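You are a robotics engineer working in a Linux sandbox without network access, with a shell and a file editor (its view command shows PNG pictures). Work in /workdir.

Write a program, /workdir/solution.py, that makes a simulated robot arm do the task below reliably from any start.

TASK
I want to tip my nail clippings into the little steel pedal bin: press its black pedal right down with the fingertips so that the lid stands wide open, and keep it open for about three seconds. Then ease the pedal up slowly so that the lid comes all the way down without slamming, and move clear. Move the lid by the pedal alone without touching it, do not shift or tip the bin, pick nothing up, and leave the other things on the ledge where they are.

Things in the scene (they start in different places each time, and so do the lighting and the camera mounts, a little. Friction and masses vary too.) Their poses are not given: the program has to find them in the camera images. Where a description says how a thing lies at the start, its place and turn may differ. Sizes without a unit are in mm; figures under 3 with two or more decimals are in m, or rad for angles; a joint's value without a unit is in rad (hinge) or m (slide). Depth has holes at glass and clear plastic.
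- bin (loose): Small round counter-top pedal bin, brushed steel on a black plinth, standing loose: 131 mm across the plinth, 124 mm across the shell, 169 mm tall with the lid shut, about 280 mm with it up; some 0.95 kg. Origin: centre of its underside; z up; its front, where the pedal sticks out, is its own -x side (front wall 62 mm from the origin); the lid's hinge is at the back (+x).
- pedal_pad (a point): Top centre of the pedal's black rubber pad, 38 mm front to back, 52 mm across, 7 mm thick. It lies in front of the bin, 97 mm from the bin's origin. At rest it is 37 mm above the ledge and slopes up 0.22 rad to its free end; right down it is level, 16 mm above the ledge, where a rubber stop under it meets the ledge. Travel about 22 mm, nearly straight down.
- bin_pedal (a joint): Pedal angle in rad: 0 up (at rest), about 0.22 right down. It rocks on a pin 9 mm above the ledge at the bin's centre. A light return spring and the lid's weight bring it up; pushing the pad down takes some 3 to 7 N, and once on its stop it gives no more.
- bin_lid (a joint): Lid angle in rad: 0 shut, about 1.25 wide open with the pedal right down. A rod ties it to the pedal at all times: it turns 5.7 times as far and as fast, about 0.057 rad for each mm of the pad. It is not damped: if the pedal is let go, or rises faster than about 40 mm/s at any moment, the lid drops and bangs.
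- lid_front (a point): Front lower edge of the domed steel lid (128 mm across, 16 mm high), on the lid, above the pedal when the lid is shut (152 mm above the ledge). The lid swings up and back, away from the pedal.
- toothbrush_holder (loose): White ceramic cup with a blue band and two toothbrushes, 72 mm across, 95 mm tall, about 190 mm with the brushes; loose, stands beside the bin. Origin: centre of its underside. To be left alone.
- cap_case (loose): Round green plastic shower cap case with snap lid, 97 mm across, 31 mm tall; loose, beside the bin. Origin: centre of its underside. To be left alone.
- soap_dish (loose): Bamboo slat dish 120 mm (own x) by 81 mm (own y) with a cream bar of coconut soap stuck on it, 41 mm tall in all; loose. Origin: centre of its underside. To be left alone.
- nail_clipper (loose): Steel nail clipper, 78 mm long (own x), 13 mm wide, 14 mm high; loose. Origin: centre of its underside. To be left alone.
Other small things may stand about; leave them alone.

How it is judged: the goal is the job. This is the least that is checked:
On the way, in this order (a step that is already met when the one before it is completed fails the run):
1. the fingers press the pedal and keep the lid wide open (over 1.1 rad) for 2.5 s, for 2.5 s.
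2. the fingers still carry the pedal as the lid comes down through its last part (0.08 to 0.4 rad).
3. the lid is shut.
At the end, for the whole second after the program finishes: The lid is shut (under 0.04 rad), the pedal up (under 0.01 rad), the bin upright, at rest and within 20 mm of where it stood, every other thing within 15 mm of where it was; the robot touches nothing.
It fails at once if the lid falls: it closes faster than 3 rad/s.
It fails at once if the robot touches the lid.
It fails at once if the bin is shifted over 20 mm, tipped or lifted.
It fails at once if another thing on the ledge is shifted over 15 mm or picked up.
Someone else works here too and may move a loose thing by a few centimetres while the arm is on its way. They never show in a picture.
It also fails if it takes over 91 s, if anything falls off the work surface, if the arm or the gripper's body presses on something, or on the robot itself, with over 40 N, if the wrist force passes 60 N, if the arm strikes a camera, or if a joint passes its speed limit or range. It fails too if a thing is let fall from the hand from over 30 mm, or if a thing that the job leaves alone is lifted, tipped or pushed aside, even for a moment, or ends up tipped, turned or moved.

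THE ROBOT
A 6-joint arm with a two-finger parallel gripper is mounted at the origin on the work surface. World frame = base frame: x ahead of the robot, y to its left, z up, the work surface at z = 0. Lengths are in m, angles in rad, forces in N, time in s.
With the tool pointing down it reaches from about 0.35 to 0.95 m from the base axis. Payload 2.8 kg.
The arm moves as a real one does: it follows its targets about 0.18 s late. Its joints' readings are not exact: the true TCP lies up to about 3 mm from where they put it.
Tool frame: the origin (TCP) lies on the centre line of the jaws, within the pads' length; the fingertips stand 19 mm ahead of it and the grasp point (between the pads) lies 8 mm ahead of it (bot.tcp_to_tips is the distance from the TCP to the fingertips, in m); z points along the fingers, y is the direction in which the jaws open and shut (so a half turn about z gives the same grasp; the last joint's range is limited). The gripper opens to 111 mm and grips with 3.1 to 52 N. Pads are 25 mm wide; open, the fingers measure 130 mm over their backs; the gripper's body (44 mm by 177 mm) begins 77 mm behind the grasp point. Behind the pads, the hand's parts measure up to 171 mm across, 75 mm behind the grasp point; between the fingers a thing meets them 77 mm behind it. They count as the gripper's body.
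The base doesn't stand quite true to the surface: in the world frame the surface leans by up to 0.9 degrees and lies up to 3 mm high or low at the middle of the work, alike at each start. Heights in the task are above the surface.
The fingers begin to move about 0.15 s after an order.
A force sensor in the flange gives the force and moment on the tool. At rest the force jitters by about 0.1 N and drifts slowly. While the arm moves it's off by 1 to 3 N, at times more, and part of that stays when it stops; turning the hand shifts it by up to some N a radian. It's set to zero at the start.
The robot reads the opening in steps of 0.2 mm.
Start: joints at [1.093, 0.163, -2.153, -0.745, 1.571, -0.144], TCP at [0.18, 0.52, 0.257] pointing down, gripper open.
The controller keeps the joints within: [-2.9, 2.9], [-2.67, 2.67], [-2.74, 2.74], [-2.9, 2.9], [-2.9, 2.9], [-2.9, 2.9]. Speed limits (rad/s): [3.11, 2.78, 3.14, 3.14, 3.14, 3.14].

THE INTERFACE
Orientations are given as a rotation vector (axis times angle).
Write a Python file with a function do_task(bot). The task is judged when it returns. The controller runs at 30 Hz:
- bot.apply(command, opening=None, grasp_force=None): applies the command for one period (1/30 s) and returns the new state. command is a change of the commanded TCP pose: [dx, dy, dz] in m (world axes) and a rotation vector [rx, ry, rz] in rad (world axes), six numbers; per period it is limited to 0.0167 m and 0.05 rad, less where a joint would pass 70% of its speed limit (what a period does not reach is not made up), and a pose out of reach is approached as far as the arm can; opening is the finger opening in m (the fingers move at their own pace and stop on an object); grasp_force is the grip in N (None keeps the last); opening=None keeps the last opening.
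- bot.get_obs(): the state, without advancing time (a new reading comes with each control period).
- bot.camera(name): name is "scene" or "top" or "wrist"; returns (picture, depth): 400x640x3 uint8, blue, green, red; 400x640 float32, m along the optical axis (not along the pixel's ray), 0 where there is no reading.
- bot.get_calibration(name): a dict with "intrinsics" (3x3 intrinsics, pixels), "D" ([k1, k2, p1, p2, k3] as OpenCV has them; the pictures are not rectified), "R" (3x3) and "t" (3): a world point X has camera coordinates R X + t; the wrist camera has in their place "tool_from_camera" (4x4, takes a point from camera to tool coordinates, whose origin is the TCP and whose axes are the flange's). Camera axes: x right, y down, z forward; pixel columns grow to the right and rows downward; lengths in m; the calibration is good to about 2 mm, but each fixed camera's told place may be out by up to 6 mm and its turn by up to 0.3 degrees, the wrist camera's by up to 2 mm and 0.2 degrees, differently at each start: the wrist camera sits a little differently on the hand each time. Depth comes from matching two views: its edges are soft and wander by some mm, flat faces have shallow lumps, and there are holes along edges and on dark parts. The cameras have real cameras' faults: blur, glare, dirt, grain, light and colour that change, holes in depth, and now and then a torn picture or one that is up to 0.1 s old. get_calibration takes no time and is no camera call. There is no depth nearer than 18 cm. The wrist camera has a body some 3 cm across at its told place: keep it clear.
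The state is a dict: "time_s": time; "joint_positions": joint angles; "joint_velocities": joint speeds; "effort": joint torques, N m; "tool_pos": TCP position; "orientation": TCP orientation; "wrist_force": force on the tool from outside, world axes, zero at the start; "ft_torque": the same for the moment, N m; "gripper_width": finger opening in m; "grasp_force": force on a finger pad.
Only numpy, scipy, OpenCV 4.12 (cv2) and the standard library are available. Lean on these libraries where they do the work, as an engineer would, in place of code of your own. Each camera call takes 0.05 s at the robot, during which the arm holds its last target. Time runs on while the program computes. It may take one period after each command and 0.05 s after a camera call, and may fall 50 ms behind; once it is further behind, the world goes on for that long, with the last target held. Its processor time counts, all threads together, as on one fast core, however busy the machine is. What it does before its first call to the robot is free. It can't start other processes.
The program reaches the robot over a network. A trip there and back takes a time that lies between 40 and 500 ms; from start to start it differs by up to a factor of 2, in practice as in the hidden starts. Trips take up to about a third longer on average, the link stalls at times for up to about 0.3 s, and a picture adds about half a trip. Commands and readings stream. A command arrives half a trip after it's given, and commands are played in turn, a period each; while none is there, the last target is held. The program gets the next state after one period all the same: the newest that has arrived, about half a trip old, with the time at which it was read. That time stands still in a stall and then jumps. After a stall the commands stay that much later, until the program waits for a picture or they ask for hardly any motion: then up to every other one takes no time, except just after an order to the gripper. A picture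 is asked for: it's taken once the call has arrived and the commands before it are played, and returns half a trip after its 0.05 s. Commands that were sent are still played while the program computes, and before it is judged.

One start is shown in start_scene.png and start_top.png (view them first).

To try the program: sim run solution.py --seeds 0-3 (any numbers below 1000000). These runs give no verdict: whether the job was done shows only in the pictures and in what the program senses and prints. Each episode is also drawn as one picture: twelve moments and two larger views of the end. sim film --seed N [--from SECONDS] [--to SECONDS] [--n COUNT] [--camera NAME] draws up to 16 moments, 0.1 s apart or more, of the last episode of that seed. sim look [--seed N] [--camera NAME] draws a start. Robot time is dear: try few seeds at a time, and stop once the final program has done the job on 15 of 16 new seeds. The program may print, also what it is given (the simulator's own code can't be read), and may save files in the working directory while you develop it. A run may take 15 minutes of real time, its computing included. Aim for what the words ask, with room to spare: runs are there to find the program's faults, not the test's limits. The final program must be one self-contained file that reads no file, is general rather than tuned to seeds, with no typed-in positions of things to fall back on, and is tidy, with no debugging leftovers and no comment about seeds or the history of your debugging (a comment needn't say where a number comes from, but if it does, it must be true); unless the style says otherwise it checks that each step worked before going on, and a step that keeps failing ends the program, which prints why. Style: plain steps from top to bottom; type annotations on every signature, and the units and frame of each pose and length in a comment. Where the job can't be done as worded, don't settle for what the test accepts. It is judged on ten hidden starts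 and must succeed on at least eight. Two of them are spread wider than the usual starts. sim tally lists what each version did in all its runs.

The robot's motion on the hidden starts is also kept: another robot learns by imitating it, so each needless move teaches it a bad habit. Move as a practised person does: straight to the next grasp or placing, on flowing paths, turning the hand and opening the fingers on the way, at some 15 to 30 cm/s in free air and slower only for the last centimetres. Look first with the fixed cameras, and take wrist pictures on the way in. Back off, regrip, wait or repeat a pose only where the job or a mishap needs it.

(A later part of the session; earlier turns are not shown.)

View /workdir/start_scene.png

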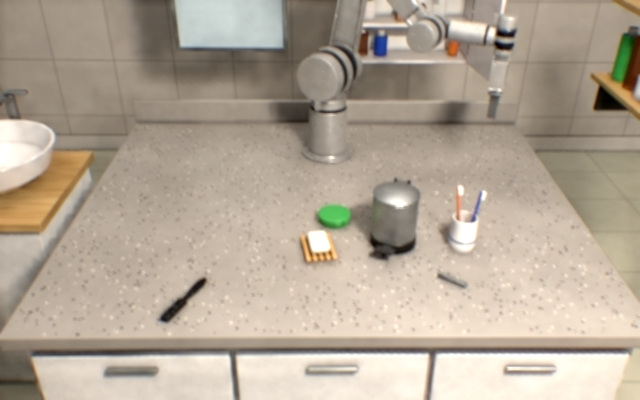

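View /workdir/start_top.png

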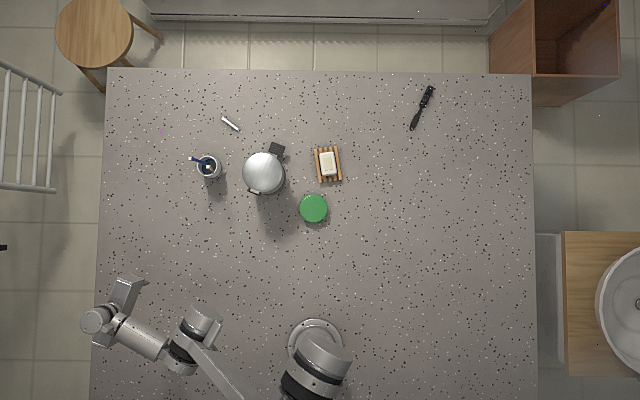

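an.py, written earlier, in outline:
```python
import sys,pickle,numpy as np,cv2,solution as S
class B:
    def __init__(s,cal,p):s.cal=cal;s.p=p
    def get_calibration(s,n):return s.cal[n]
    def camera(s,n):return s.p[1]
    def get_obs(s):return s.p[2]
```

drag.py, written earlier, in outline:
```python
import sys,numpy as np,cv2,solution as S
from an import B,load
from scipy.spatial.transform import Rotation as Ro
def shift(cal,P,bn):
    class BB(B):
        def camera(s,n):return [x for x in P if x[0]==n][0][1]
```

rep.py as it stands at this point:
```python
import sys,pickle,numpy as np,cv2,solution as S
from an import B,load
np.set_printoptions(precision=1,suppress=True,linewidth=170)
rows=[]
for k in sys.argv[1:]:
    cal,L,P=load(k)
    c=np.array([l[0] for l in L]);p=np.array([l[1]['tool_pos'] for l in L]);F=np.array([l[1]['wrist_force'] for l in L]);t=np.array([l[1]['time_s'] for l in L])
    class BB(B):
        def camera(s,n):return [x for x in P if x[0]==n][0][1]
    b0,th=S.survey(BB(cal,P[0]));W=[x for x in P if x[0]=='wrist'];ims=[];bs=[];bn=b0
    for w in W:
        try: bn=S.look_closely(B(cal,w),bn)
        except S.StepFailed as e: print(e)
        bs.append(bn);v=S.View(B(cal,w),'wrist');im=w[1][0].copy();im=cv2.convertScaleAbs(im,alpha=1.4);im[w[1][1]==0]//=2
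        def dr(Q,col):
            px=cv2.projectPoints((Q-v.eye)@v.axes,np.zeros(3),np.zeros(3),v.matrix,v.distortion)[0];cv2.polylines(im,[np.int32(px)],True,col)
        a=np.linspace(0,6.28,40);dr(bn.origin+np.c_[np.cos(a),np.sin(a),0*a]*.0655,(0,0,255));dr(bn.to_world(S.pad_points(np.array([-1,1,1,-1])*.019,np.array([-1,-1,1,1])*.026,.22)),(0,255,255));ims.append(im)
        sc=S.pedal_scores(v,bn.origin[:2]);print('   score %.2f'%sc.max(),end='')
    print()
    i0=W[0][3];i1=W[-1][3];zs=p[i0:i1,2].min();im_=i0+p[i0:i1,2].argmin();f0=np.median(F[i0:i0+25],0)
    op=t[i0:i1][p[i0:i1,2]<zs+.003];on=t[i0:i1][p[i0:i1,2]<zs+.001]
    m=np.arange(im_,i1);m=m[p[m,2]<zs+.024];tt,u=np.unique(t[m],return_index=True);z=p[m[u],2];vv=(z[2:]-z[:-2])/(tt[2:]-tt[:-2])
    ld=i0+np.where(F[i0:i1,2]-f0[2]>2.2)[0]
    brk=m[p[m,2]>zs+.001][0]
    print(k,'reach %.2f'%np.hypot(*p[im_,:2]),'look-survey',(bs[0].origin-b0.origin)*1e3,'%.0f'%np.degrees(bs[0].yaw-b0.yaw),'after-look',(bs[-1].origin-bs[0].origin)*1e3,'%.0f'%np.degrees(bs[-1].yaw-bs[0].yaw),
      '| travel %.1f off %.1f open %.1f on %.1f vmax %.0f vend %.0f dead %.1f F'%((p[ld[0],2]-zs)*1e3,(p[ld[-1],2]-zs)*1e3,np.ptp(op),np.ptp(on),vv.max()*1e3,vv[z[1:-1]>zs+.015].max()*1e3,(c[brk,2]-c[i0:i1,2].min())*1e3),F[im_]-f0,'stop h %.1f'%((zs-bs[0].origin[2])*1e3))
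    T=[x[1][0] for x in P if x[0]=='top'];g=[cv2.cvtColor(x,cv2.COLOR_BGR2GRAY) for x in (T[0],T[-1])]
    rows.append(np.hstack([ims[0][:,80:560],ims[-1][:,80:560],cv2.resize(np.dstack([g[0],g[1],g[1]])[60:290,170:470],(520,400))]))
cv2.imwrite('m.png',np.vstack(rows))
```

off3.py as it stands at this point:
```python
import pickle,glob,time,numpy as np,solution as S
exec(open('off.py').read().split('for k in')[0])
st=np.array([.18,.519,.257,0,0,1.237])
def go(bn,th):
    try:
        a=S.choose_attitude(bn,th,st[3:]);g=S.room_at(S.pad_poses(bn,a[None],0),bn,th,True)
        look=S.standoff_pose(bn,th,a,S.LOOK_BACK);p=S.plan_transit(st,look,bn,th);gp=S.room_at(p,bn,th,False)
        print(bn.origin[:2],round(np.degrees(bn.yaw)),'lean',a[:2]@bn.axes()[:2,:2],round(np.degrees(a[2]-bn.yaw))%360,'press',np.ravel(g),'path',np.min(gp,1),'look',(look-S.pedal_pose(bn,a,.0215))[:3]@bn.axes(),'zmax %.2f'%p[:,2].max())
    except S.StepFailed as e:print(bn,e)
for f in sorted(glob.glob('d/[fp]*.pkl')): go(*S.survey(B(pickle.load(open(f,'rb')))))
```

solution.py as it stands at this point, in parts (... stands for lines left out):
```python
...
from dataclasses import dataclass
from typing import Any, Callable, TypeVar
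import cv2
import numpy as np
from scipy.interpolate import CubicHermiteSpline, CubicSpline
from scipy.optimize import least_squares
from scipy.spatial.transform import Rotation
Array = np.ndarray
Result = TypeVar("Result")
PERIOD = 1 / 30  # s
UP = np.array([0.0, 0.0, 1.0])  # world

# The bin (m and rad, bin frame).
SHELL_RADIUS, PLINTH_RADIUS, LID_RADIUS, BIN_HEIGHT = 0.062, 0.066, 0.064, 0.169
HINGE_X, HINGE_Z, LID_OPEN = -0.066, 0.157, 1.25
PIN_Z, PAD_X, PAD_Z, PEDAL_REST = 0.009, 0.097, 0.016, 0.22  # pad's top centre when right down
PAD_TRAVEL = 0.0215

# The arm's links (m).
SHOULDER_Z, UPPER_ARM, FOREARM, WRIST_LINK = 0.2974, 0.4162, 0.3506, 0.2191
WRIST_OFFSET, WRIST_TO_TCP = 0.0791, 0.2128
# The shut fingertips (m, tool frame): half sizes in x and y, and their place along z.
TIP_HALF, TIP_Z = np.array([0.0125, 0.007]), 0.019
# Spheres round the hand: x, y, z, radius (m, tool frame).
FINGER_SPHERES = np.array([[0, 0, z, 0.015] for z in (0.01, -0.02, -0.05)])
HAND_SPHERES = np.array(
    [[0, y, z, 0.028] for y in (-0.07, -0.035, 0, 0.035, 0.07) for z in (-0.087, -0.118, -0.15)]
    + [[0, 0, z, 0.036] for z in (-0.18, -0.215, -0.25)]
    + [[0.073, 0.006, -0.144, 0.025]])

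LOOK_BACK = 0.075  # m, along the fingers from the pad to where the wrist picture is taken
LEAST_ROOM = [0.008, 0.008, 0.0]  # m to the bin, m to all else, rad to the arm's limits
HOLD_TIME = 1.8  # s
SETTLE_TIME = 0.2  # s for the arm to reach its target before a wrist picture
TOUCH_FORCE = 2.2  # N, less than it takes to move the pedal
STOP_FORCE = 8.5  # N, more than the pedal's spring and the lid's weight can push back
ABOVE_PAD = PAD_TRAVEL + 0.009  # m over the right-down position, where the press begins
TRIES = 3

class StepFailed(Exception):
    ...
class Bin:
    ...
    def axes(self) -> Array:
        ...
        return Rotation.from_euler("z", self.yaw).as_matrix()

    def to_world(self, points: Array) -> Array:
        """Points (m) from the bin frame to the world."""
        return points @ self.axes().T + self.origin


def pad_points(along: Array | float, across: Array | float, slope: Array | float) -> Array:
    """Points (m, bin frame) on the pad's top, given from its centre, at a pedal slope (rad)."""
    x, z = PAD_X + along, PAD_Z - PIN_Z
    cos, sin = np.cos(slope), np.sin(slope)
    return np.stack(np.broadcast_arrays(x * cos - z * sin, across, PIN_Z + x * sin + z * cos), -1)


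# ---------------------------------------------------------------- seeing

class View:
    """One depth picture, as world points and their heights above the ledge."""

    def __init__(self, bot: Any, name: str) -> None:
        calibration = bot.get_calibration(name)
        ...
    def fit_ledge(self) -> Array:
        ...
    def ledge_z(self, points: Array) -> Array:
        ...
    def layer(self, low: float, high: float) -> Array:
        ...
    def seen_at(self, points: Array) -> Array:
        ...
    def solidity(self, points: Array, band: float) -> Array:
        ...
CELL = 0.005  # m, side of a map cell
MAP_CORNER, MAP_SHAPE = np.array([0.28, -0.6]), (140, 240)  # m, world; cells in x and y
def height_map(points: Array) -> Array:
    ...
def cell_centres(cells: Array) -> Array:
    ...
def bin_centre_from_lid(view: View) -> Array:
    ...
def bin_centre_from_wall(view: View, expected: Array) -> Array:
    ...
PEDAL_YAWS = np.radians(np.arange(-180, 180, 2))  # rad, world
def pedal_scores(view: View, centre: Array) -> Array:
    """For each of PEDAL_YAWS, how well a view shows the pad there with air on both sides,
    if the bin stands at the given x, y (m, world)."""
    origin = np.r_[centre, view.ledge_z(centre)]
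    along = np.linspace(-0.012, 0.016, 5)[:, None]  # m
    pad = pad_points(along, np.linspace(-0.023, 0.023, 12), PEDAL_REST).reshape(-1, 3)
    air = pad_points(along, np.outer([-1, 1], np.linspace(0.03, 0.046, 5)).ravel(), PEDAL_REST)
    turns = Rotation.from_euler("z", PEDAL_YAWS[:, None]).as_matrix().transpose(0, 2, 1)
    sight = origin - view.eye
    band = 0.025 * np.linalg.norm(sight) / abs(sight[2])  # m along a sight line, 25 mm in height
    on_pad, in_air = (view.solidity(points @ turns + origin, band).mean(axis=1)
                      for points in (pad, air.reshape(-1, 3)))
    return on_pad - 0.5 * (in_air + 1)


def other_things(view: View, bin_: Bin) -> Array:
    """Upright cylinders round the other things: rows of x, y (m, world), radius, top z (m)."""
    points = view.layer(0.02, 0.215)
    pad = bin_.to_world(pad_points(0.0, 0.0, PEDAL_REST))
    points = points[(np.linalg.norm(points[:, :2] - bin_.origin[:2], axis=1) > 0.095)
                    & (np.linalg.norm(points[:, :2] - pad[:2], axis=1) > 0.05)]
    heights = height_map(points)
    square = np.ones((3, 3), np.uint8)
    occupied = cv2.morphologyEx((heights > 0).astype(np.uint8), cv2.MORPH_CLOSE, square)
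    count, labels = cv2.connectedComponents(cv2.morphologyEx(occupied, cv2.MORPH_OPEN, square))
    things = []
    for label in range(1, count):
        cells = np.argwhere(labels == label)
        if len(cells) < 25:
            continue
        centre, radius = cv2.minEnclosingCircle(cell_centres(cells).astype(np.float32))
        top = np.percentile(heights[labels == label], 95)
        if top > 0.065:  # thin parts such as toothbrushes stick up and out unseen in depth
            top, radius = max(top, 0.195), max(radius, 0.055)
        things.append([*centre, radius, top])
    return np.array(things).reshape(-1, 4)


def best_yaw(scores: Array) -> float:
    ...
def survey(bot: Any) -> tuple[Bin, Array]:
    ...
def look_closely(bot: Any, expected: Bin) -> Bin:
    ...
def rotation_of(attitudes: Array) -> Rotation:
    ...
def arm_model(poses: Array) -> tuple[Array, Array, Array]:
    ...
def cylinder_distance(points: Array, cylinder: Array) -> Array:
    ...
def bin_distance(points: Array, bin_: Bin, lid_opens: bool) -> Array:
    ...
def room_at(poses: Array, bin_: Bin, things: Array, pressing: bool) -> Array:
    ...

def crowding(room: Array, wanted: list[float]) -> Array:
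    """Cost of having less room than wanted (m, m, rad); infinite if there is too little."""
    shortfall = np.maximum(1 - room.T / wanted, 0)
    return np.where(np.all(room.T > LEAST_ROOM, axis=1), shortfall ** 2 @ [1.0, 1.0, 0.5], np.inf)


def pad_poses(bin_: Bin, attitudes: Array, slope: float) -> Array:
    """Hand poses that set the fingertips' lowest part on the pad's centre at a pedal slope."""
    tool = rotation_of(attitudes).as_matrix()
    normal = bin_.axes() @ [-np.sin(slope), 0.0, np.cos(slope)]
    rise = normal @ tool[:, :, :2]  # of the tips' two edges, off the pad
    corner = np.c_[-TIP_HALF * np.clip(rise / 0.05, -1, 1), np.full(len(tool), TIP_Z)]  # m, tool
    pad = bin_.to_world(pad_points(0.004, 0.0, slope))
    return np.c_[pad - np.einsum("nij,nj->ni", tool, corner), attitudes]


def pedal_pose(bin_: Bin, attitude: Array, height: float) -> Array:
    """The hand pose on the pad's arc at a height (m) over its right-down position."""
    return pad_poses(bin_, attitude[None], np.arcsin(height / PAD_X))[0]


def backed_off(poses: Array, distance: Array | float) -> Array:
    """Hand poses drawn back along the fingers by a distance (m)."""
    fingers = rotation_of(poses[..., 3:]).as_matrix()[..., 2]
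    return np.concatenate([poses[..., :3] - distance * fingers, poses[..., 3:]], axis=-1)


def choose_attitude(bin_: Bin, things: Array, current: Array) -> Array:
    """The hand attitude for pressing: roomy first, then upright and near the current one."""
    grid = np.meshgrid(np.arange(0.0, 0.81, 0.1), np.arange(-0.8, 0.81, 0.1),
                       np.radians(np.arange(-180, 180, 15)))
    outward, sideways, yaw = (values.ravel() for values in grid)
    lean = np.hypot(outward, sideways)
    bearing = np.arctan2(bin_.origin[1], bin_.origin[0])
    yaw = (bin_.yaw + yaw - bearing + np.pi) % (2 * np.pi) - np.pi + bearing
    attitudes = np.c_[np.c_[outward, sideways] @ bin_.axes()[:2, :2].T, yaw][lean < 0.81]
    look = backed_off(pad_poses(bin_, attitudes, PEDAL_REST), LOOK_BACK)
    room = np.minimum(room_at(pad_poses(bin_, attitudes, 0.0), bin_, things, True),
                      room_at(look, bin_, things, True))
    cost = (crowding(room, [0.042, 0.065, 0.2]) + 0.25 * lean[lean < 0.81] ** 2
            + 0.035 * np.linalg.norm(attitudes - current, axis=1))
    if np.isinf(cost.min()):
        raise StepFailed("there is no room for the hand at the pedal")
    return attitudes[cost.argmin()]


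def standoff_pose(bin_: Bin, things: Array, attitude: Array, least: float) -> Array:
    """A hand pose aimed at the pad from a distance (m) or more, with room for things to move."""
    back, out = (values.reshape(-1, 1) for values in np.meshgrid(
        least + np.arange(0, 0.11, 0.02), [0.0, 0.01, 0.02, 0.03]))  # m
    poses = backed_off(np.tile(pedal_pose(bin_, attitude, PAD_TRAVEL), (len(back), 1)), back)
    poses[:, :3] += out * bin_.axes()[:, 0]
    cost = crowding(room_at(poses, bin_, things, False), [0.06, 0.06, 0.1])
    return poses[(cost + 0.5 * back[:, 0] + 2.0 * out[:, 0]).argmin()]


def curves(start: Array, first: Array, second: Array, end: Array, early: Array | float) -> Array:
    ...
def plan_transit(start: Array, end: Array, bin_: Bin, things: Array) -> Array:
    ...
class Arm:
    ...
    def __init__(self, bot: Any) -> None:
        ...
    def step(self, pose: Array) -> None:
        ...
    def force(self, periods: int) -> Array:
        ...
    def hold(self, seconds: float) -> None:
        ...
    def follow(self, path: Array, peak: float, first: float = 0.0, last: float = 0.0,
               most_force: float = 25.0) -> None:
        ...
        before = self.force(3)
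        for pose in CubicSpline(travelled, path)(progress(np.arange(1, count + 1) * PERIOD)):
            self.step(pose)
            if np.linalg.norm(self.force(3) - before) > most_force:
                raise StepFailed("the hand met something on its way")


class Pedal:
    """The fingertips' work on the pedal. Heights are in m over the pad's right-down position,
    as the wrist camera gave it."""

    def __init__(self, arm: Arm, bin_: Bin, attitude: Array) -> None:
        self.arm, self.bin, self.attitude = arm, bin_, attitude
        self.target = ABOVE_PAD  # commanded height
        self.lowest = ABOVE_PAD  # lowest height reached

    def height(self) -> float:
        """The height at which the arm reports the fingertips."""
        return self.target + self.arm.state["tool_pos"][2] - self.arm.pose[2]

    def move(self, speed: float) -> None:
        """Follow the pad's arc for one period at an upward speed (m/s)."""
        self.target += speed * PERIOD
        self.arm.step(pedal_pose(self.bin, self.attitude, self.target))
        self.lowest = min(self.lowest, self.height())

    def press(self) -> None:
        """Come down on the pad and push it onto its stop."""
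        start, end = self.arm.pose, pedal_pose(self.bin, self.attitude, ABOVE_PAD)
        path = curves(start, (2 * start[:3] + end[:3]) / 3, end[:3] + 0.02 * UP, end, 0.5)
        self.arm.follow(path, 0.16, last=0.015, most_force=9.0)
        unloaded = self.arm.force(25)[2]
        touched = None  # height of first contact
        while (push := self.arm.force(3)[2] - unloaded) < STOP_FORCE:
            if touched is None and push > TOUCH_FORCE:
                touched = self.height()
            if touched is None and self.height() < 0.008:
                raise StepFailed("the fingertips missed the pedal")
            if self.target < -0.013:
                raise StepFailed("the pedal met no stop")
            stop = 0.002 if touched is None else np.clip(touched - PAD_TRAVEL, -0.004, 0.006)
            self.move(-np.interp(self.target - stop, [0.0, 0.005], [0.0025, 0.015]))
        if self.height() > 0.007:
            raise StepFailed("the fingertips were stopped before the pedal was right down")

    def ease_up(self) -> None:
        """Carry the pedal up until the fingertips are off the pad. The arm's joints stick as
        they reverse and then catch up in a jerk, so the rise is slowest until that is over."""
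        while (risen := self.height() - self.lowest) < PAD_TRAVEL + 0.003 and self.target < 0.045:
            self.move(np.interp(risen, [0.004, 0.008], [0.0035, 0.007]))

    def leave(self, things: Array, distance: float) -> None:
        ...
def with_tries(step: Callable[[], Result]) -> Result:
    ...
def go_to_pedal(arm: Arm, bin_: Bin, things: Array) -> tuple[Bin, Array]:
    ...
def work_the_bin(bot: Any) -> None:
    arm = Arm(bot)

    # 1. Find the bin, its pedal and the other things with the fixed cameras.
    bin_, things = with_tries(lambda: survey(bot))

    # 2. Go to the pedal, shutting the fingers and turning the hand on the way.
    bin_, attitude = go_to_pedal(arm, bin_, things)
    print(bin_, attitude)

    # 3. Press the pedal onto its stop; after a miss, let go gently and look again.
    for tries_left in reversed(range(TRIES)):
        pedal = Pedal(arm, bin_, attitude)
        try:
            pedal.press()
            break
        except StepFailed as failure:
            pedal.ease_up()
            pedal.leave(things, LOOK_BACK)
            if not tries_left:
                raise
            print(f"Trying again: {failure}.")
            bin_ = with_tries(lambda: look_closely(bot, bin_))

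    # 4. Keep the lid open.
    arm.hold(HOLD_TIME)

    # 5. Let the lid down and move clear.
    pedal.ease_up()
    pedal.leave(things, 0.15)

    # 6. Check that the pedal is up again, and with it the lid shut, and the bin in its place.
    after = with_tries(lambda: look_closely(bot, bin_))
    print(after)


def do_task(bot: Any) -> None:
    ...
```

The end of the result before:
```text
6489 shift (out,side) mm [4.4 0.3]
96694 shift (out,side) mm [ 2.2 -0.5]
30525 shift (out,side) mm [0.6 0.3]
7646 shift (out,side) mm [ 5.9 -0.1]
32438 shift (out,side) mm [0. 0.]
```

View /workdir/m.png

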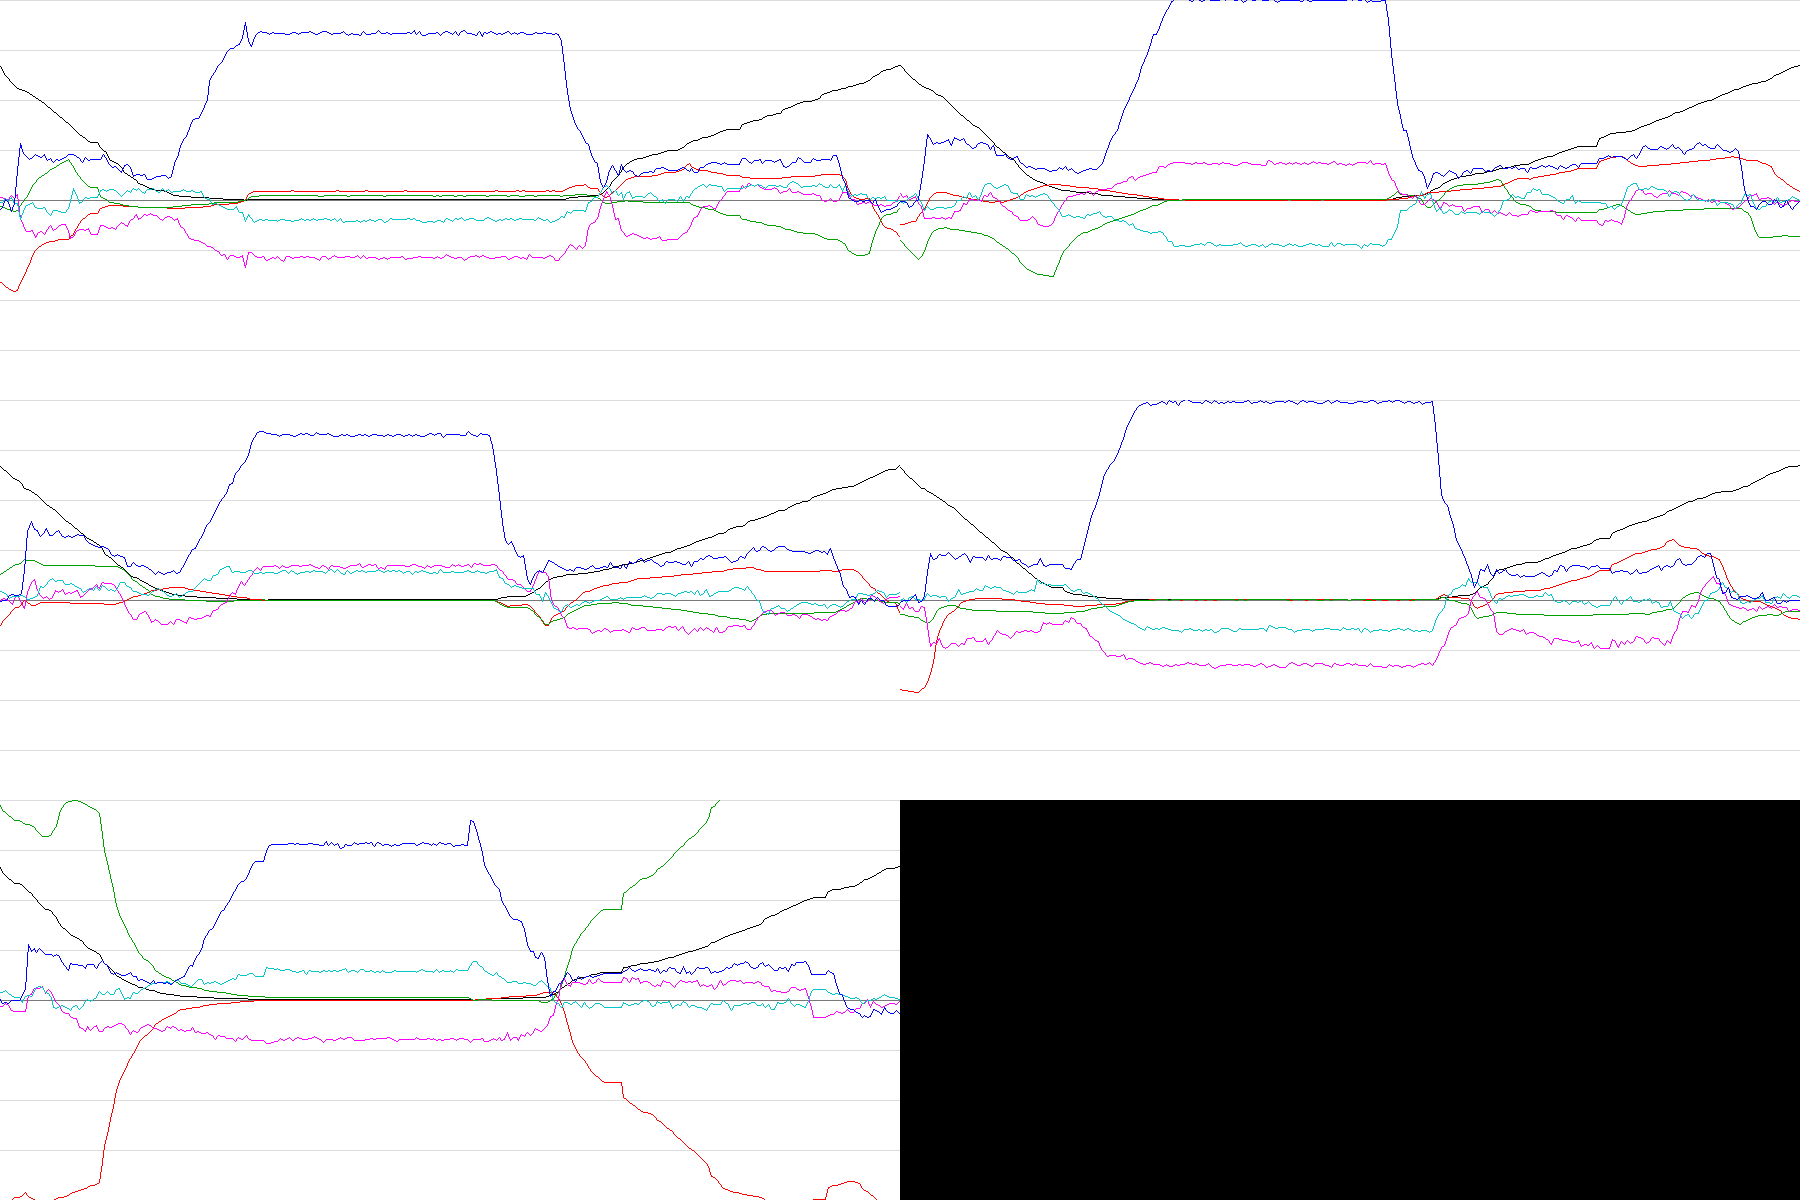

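```bash
cd /workdir; python3 - <<'E'
s=open('solution.py').read()
def rep(a,b):
    global s
    assert s.count(a)==1,a
    s=s.replace(a,b)
def cut(a,b,new=''):
    global s
    i=s.index(a);j=s.index(b,i) if b else len(s);s=s[:i]+new+s[j:]
cut("PIN_Z, PAD_X","\n# The arm's links","""PAD_X, PAD_Z, PAD_SLOPE = 0.097, 0.037, 0.22  # the top centre of the pad at rest
PRESS_X, DOWN_Z = 0.104, 0.016  # where the fingertips press, and the pad's top when right down
PAD_TRAVEL = 0.0225  # at PRESS_X
""")
cut("def pad_points","# ---------------------------------------------------------------- seeing",'''def pad_points(along: Array, across: Array) -> Array:
    """Points (m, bin frame) on the top of the pad at rest, given in m from its centre."""
    return np.stack(np.broadcast_arrays(PAD_X + along * np.cos(PAD_SLOPE), across,
                                        PAD_Z + along * np.sin(PAD_SLOPE)), -1).reshape(-1, 3)


''')
cut("    along = np.linspace(-0.012","    turns =","""    along = np.linspace(-0.014, 0.014, 5)[:, None]  # m
    pad = pad_points(along, np.linspace(-0.023, 0.023, 12))
    air = pad_points(along, np.outer([-1, 1], np.linspace(0.03, 0.046, 5)).ravel())
""")
rep("(pad, air.reshape(-1, 3))","(pad, air)")
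rep("bin_.to_world(pad_points(0.0, 0.0, PEDAL_REST))","bin_.to_world(np.array([PAD_X, 0.0, PAD_Z]))")
cut("def pad_poses","def backed_off",'''def pedal_poses(bin_: Bin, attitudes: Array, height: float, inward: float = 0.0) -> Array:
    """Hand poses that put the fingertips' lowest part at the pressing place, a height (m) over
    the pad's right-down position and shifted inward (m) towards the bin."""
    tool = rotation_of(attitudes).as_matrix()
    normal = bin_.axes() @ [-np.sin(PAD_SLOPE / 2), 0.0, np.cos(PAD_SLOPE / 2)]
    rise = normal @ tool  # of the tool's axes off the half-pressed pad
    corner = -TIP_HALF * np.clip(rise / 0.1, -1, 1) + [0.0, 0.0, TIP_Z]  # m, tool
    place = bin_.to_world(np.array([PRESS_X - inward, 0.0, DOWN_Z + height]))
    return np.concatenate([place - np.einsum("...ij,...j->...i", tool, corner), attitudes], -1)


''')
rep("np.array([0.0125, 0.007]), 0.019","np.array([0.0125, 0.007, 0.0]), 0.019")
rep("half sizes in x and y, and","half sizes of their end face, and")
rep("pad_poses(bin_, attitudes, PEDAL_REST)","pedal_poses(bin_, attitudes, PAD_TRAVEL)")
s=s.replace("pad_poses(","pedal_poses(").replace("pedal_pose(","pedal_poses(")
rep("pedal_poses(bin_, attitude, 0.0)[None]","pedal_poses(bin_, attitude[None], 0.0)")
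cut("class Pedal:","    def press",'''class Pedal:
    """The fingertips' work on the pedal. Heights are in m over the pad's right-down position,
    as the wrist camera gave it."""

    def __init__(self, arm: Arm, bin_: Bin, attitude: Array) -> None:
        self.arm, self.bin, self.attitude = arm, bin_, attitude
        self.target = ABOVE_PAD  # commanded height
        self.inward = 0.0  # m, commanded shift towards the bin
        self.track = [(0.0, ABOVE_PAD)]  # times (s) and heights reached

    def height(self) -> float:
        """The height at which the arm reports the fingertips."""
        return self.arm.state["tool_pos"][2] - pedal_poses(self.bin, self.attitude, 0.0)[2]

    def lowest(self) -> float:
        return min(height for _, height in self.track)

    def move(self, speed: float) -> None:
        """Move for one period at an upward speed (m/s). The fingers never go outward on the pad:
        that way its slope makes them grip and drag the bin, while inward they slide."""
        self.target += speed * PERIOD
        self.inward = min(self.inward + 0.22 * max(speed, 0) * PERIOD, 0.007)
        self.arm.step(pedal_poses(self.bin, self.attitude, self.target, self.inward))
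        self.track.append((self.arm.state["time_s"], self.height()))

''')
cut("    def ease_up","    def leave",'''    def keep_open(self) -> None:
        """Stay on the stop until the lid has been wide open for long enough."""
        wide_open = self.lowest() + 0.0025  # the lid is over 1.1 rad below this height
        since = next(time for time, height in self.track if height < wide_open)
        while self.arm.state["time_s"] < since + OPEN_TIME:
            self.move(0.0)
        if self.height() > wide_open:
            raise StepFailed("the pedal did not stay down")

    def ease_up(self) -> None:
        """Carry the pedal up until the fingertips are off the pad. The arm's joints stick as
        they reverse and then catch up in a jerk, so the rise is slowest until that is over."""
        start, lowest = self.target, self.lowest()
        while (risen := self.height() - lowest) < PAD_TRAVEL + 0.002 and self.target < 0.045:
            unloading = self.target < start + 0.002  # this only takes the load off the stop
            self.move(0.008 if unloading else np.interp(risen, [0.004, 0.008], [0.0035, 0.007]))

''')
rep("    arm.hold(HOLD_TIME)","    pedal.keep_open()")
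rep("HOLD_TIME = 1.8  # s","OPEN_TIME = 2.2  # s wide open before the release, which takes a second more to move the lid")
open('solution.py','w').write(s)
E
sed -i 's/,np.array(\[-1,-1,1,1\])\*.026,.22)/,np.array([-1,-1,1,1])*.026)/' rep.py
sed -i "s/^from an import B,load/from an import B,load\nfrom drag import shift/; s/,'stop h %.1f'%((zs-bs\[0\].origin\[2\])\*1e3))/,'shift',(shift(cal,P,bs[0])@b0.axes())[:2])/" rep.py
sed -i 's/S.pad_poses/S.pedal_poses/;s/S.pedal_pose(/S.pedal_poses(/' off3.py; python3 off3.py | cut -c1-110
cat solution.py wrap.txt > dev.py; sim run dev.py --seeds 5,6,7,13,14,15 | tee log; python3 rep.py $(awk '/tag/{print $2}' log)
```

View /workdir/m.png

```text
[0.555 0.144] -124 lean [0.6 0.2] 210 press [0.043 0.073 0.222] path [0.057 0.057 0.127] look [0.042 0.014 0.0
[0.579 0.052] -61 lean [ 0.6 -0. ] 150 press [0.043 0.064 0.848] path [0.054 0.101 0.393] look [ 0.042 -0.    
[ 0.561 -0.019] 30 lean [ 0.7 -0.3] 330 press [0.043 0.06  0.869] path [0.052 0.093 0.533] look [ 0.048 -0.02 
[0.602 0.217] 178 lean [ 0.4 -0.1] 345 press [0.038 0.09  0.298] path [0.06  0.142 0.111] look [ 0.045 -0.011 
[0.577 0.001] 156 lean [ 0.3 -0.4] 345 press [0.035 0.067 0.259] path [0.055 0.107 0.227] look [ 0.033 -0.044 
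[0.617 0.024] -165 lean [0.5 0.5] 225 press [0.039 0.054 0.252] path [0.053 0.095 0.101] look [0.034 0.034 0.0
[ 0.572 -0.082] 101 lean [ 0.4 -0. ] 0 press [0.04  0.071 0.433] path [0.06  0.143 0.402] look [ 0.045 -0.    
[ 0.566 -0.125] 119 lean [ 0.4 -0. ] 0 press [0.04  0.066 0.293] path [0.06  0.143 0.127] look [ 0.045 -0.    
[0.591 0.005] -13 lean [0.7 0.1] 30 press [0.045 0.061 0.754] path [0.06  0.058 0.281] look [0.048 0.007 0.058
[0.568 0.175] -11 lean [ 0.6 -0.2] 150 press [0.04  0.073 0.319] path [0.056 0.07  0.295] look [ 0.042 -0.014 
[ 0.487 -0.045] -31 lean [ 0.6 -0.3] 135 press [0.038 0.064 0.471] path [0.053 0.06  0.406] look [ 0.042 -0.02
[0.545 0.097] 69 lean [0.3 0.4] 15 press [0.035 0.067 0.597] path [0.055 0.108 0.509] look [0.033 0.044 0.102]
[ 0.62  -0.053] -48 lean [ 0.6 -0. ] 150 press [0.043 0.064 0.594] path [0.059 0.101 0.362] look [ 0.042 -0.  
[0.583 0.1  ] -158 lean [0.4 0.6] 225 press [0.034 0.067 0.2  ] path [0.054 0.095 0.101] look [0.027 0.041 0.0
[0.528 0.202] -48 lean [ 0.4 -0. ] 0 press [0.04  0.084 0.767] path [0.059 0.137 0.425] look [ 0.045 -0.     0
[0.648 0.088] -48 lean [ 0.4 -0. ] 0 press [0.04  0.065 1.185] path [0.057 0.143 0.421] look [ 0.045 -0.     0
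[0.522 0.   ] 161 lean [ 0.3 -0.6] 315 press [0.028 0.037 0.127] path [0.058 0.073 0.14 ] look [ 0.026 -0.053 
[ 0.554 -0.016] -174 lean [0.4 0.7] 240 press [0.026 0.047 0.109] path [0.063 0.096 0.098] look [0.034 0.06  0
[ 0.529 -0.029] 141 lean [ 0.5 -0.4] 315 press [0.034 0.054 0.191] path [0.064 0.113 0.168] look [ 0.044 -0.03
[0.524 0.038] -135 lean [0.5 0.5] 210 press [0.039 0.066 0.264] path [0.058 0.059 0.107] look [0.034 0.034 0.0
[0.571 0.04 ] 71 lean [0.4 0.3] 0 press [0.042 0.068 0.645] path [0.063 0.094 0.544] look [0.044 0.033 0.102] 
[ 0.649 -0.045] 120 lean [ 0.4 -0. ] 0 press [0.04  0.066 0.529] path [0.06  0.143 0.361] look [ 0.045 -0.    
seed 5: ran (21.17 s, 0.33 s of it while the program computed)
  peaks (forces smoothed over 0.04 s; joint_speed as a share of its limit): {'wrist_N': 19.2, 'joint_speed': 0.18}
  printed:
    tag 7646
    Bin(origin=array([0.53291047, 0.20298801, 0.00091484]), yaw=-0.865879702827707) [ 0.26734422 -0.29753498 -0.83879376]
    Bin(origin=array([0.53184379, 0.20321867, 0.00320665]), yaw=-0.8640461740724011)
seed 6: ran (20.54 s, 0.34 s of it while the program computed)
  peaks (forces smoothed over 0.04 s; joint_speed as a share of its limit): {'wrist_N': 17.65, 'joint_speed': 0.31}
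  printed:
    tag 32438
    Bin(origin=array([0.61936911, 0.02649783, 0.00183651]), yaw=-2.8732847367376335) [-0.34994782 -0.61444001  1.05307548]
    Bin(origin=array([0.62254745, 0.02269848, 0.00201339]), yaw=-2.870517585886042)
seed 7: ran (18.57 s, 0.36 s of it while the program computed)
  peaks (forces smoothed over 0.04 s; joint_speed as a share of its limit): {'wrist_N': 16.03, 'joint_speed': 0.37}
  printed:
    tag 83641
    Bin(origin=array([0.52418024, 0.00720599, 0.00089116]), yaw=2.792895222381743) [-0.09353396  0.66426757  2.03243487]
    Bin(origin=array([0.52615492, 0.00884641, 0.00223152]), yaw=2.803767712697216)
seed 13: ran (20.62 s, 0.35 s of it while the program computed)
  peaks (forces smoothed over 0.04 s; joint_speed as a share of its limit): {'wrist_N': 20.86, 'joint_speed': 0.33}
  printed:
    tag 49435
    Bin(origin=array([0.57123676, 0.17049133, 0.00314037]), yaw=-0.14477607481117957) [ 0.55379394 -0.30547057  2.43567665]
    Bin(origin=array([0.56851905, 0.1679885 , 0.00436588]), yaw=-0.13210825679132476)
seed 14: ran (20.04 s, 0.35 s of it while the program computed)
  peaks (forces smoothed over 0.04 s; joint_speed as a share of its limit): {'wrist_N': 20.61, 'joint_speed': 0.61}
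  printed:
    tag 27938
    Bin(origin=array([ 5.67856797e-01, -1.96465943e-02,  1.59095892e-04]), yaw=0.5352696056765749) [0.75582017 0.09346587 0.0043299 ]
    Bin(origin=array([ 0.56022222, -0.02140524, -0.00069604]), yaw=0.5213401244321239)
seed 15: ran (18.41 s, 0.35 s of it while the program computed)
  peaks (forces smoothed over 0.04 s; joint_speed as a share of its limit): {'wrist_N': 16.66, 'joint_speed': 0.2}
  printed:
    tag 59293
    Bin(origin=array([0.54822274, 0.10923726, 0.00353803]), yaw=1.2509934857395826) [-0.24345847  0.51061529  1.49210887]
    Bin(origin=array([0.54555483, 0.10725628, 0.00507655]), yaw=1.2412685665585295)
seed 5 drawn, picture: /workdir/pics/film_38_5.png
seed 6 drawn, picture: /workdir/pics/film_38_6.png
seed 7 drawn, picture: /workdir/pics/film_38_7.png
seed 13 drawn, picture: /workdir/pics/film_38_13.png
seed 14 drawn, picture: /workdir/pics/film_38_14.png
seed 15 drawn, picture: /workdir/pics/film_38_15.png
6 run
   score 0.83   score 0.82
7646 reach 0.61 look-survey [4.6 0.9 0.9] -2 after-look [-1.1  0.2  2.3] 0 | travel 24.5 off 24.2 open 4.2 on 3.5 vmax 19 vend 7 dead 7.6 F [-4.4 -2.7 18.3] shift [-4.5 -0.2]
   score 0.79   score 0.95
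32438 reach 0.52 look-survey [2.3 2.2 1.8] 0 after-look [ 3.2 -3.8  0.2] 0 | travel 23.6 off 23.3 open 3.8 on 3.2 vmax 13 vend 8 dead 6.2 F [-4.7 -1.2 16.9] shift [-4.4  0.6]
   score 0.89   score 0.93
83641 reach 0.43 look-survey [1.7 7.2 0.9] -1 after-look [2.  1.6 1.3] 1 | travel 23.8 off 23.6 open 3.5 on 2.8 vmax 12 vend 7 dead 4.9 F [-4.8  0.  15.1] shift [-5.3  0.2]
   score 0.68   score 0.90
49435 reach 0.69 look-survey [ 3.7 -4.5  3.1] 2 after-look [-2.7 -2.5  1.2] 1 | travel 24.2 off 24.1 open 4.6 on 3.8 vmax 24 vend 7 dead 9.4 F [ 3.5 -1.7 20.4] shift [-4.5 -0.2]
   score 0.83   score 0.87
27938 reach 0.66 look-survey [ 6.6 -0.3  0.2] 0 after-look [-7.6 -1.8 -0.9] -1 | travel 76.1 off 23.0 open 4.7 on 4.1 vmax 27 vend 7 dead 9.6 F [ 4.5  2.6 20.9] shift [-5.6  0.4]
   score 0.92   score 0.92
59293 reach 0.62 look-survey [ 3.  12.5  3.5] 1 after-look [-2.7 -2.   1.5] -1 | travel 24.5 off 24.5 open 3.8 on 2.9 vmax 16 vend 7 dead 6.2 F [-3.   0.8 16.1] shift [-5.4  0.1]
```

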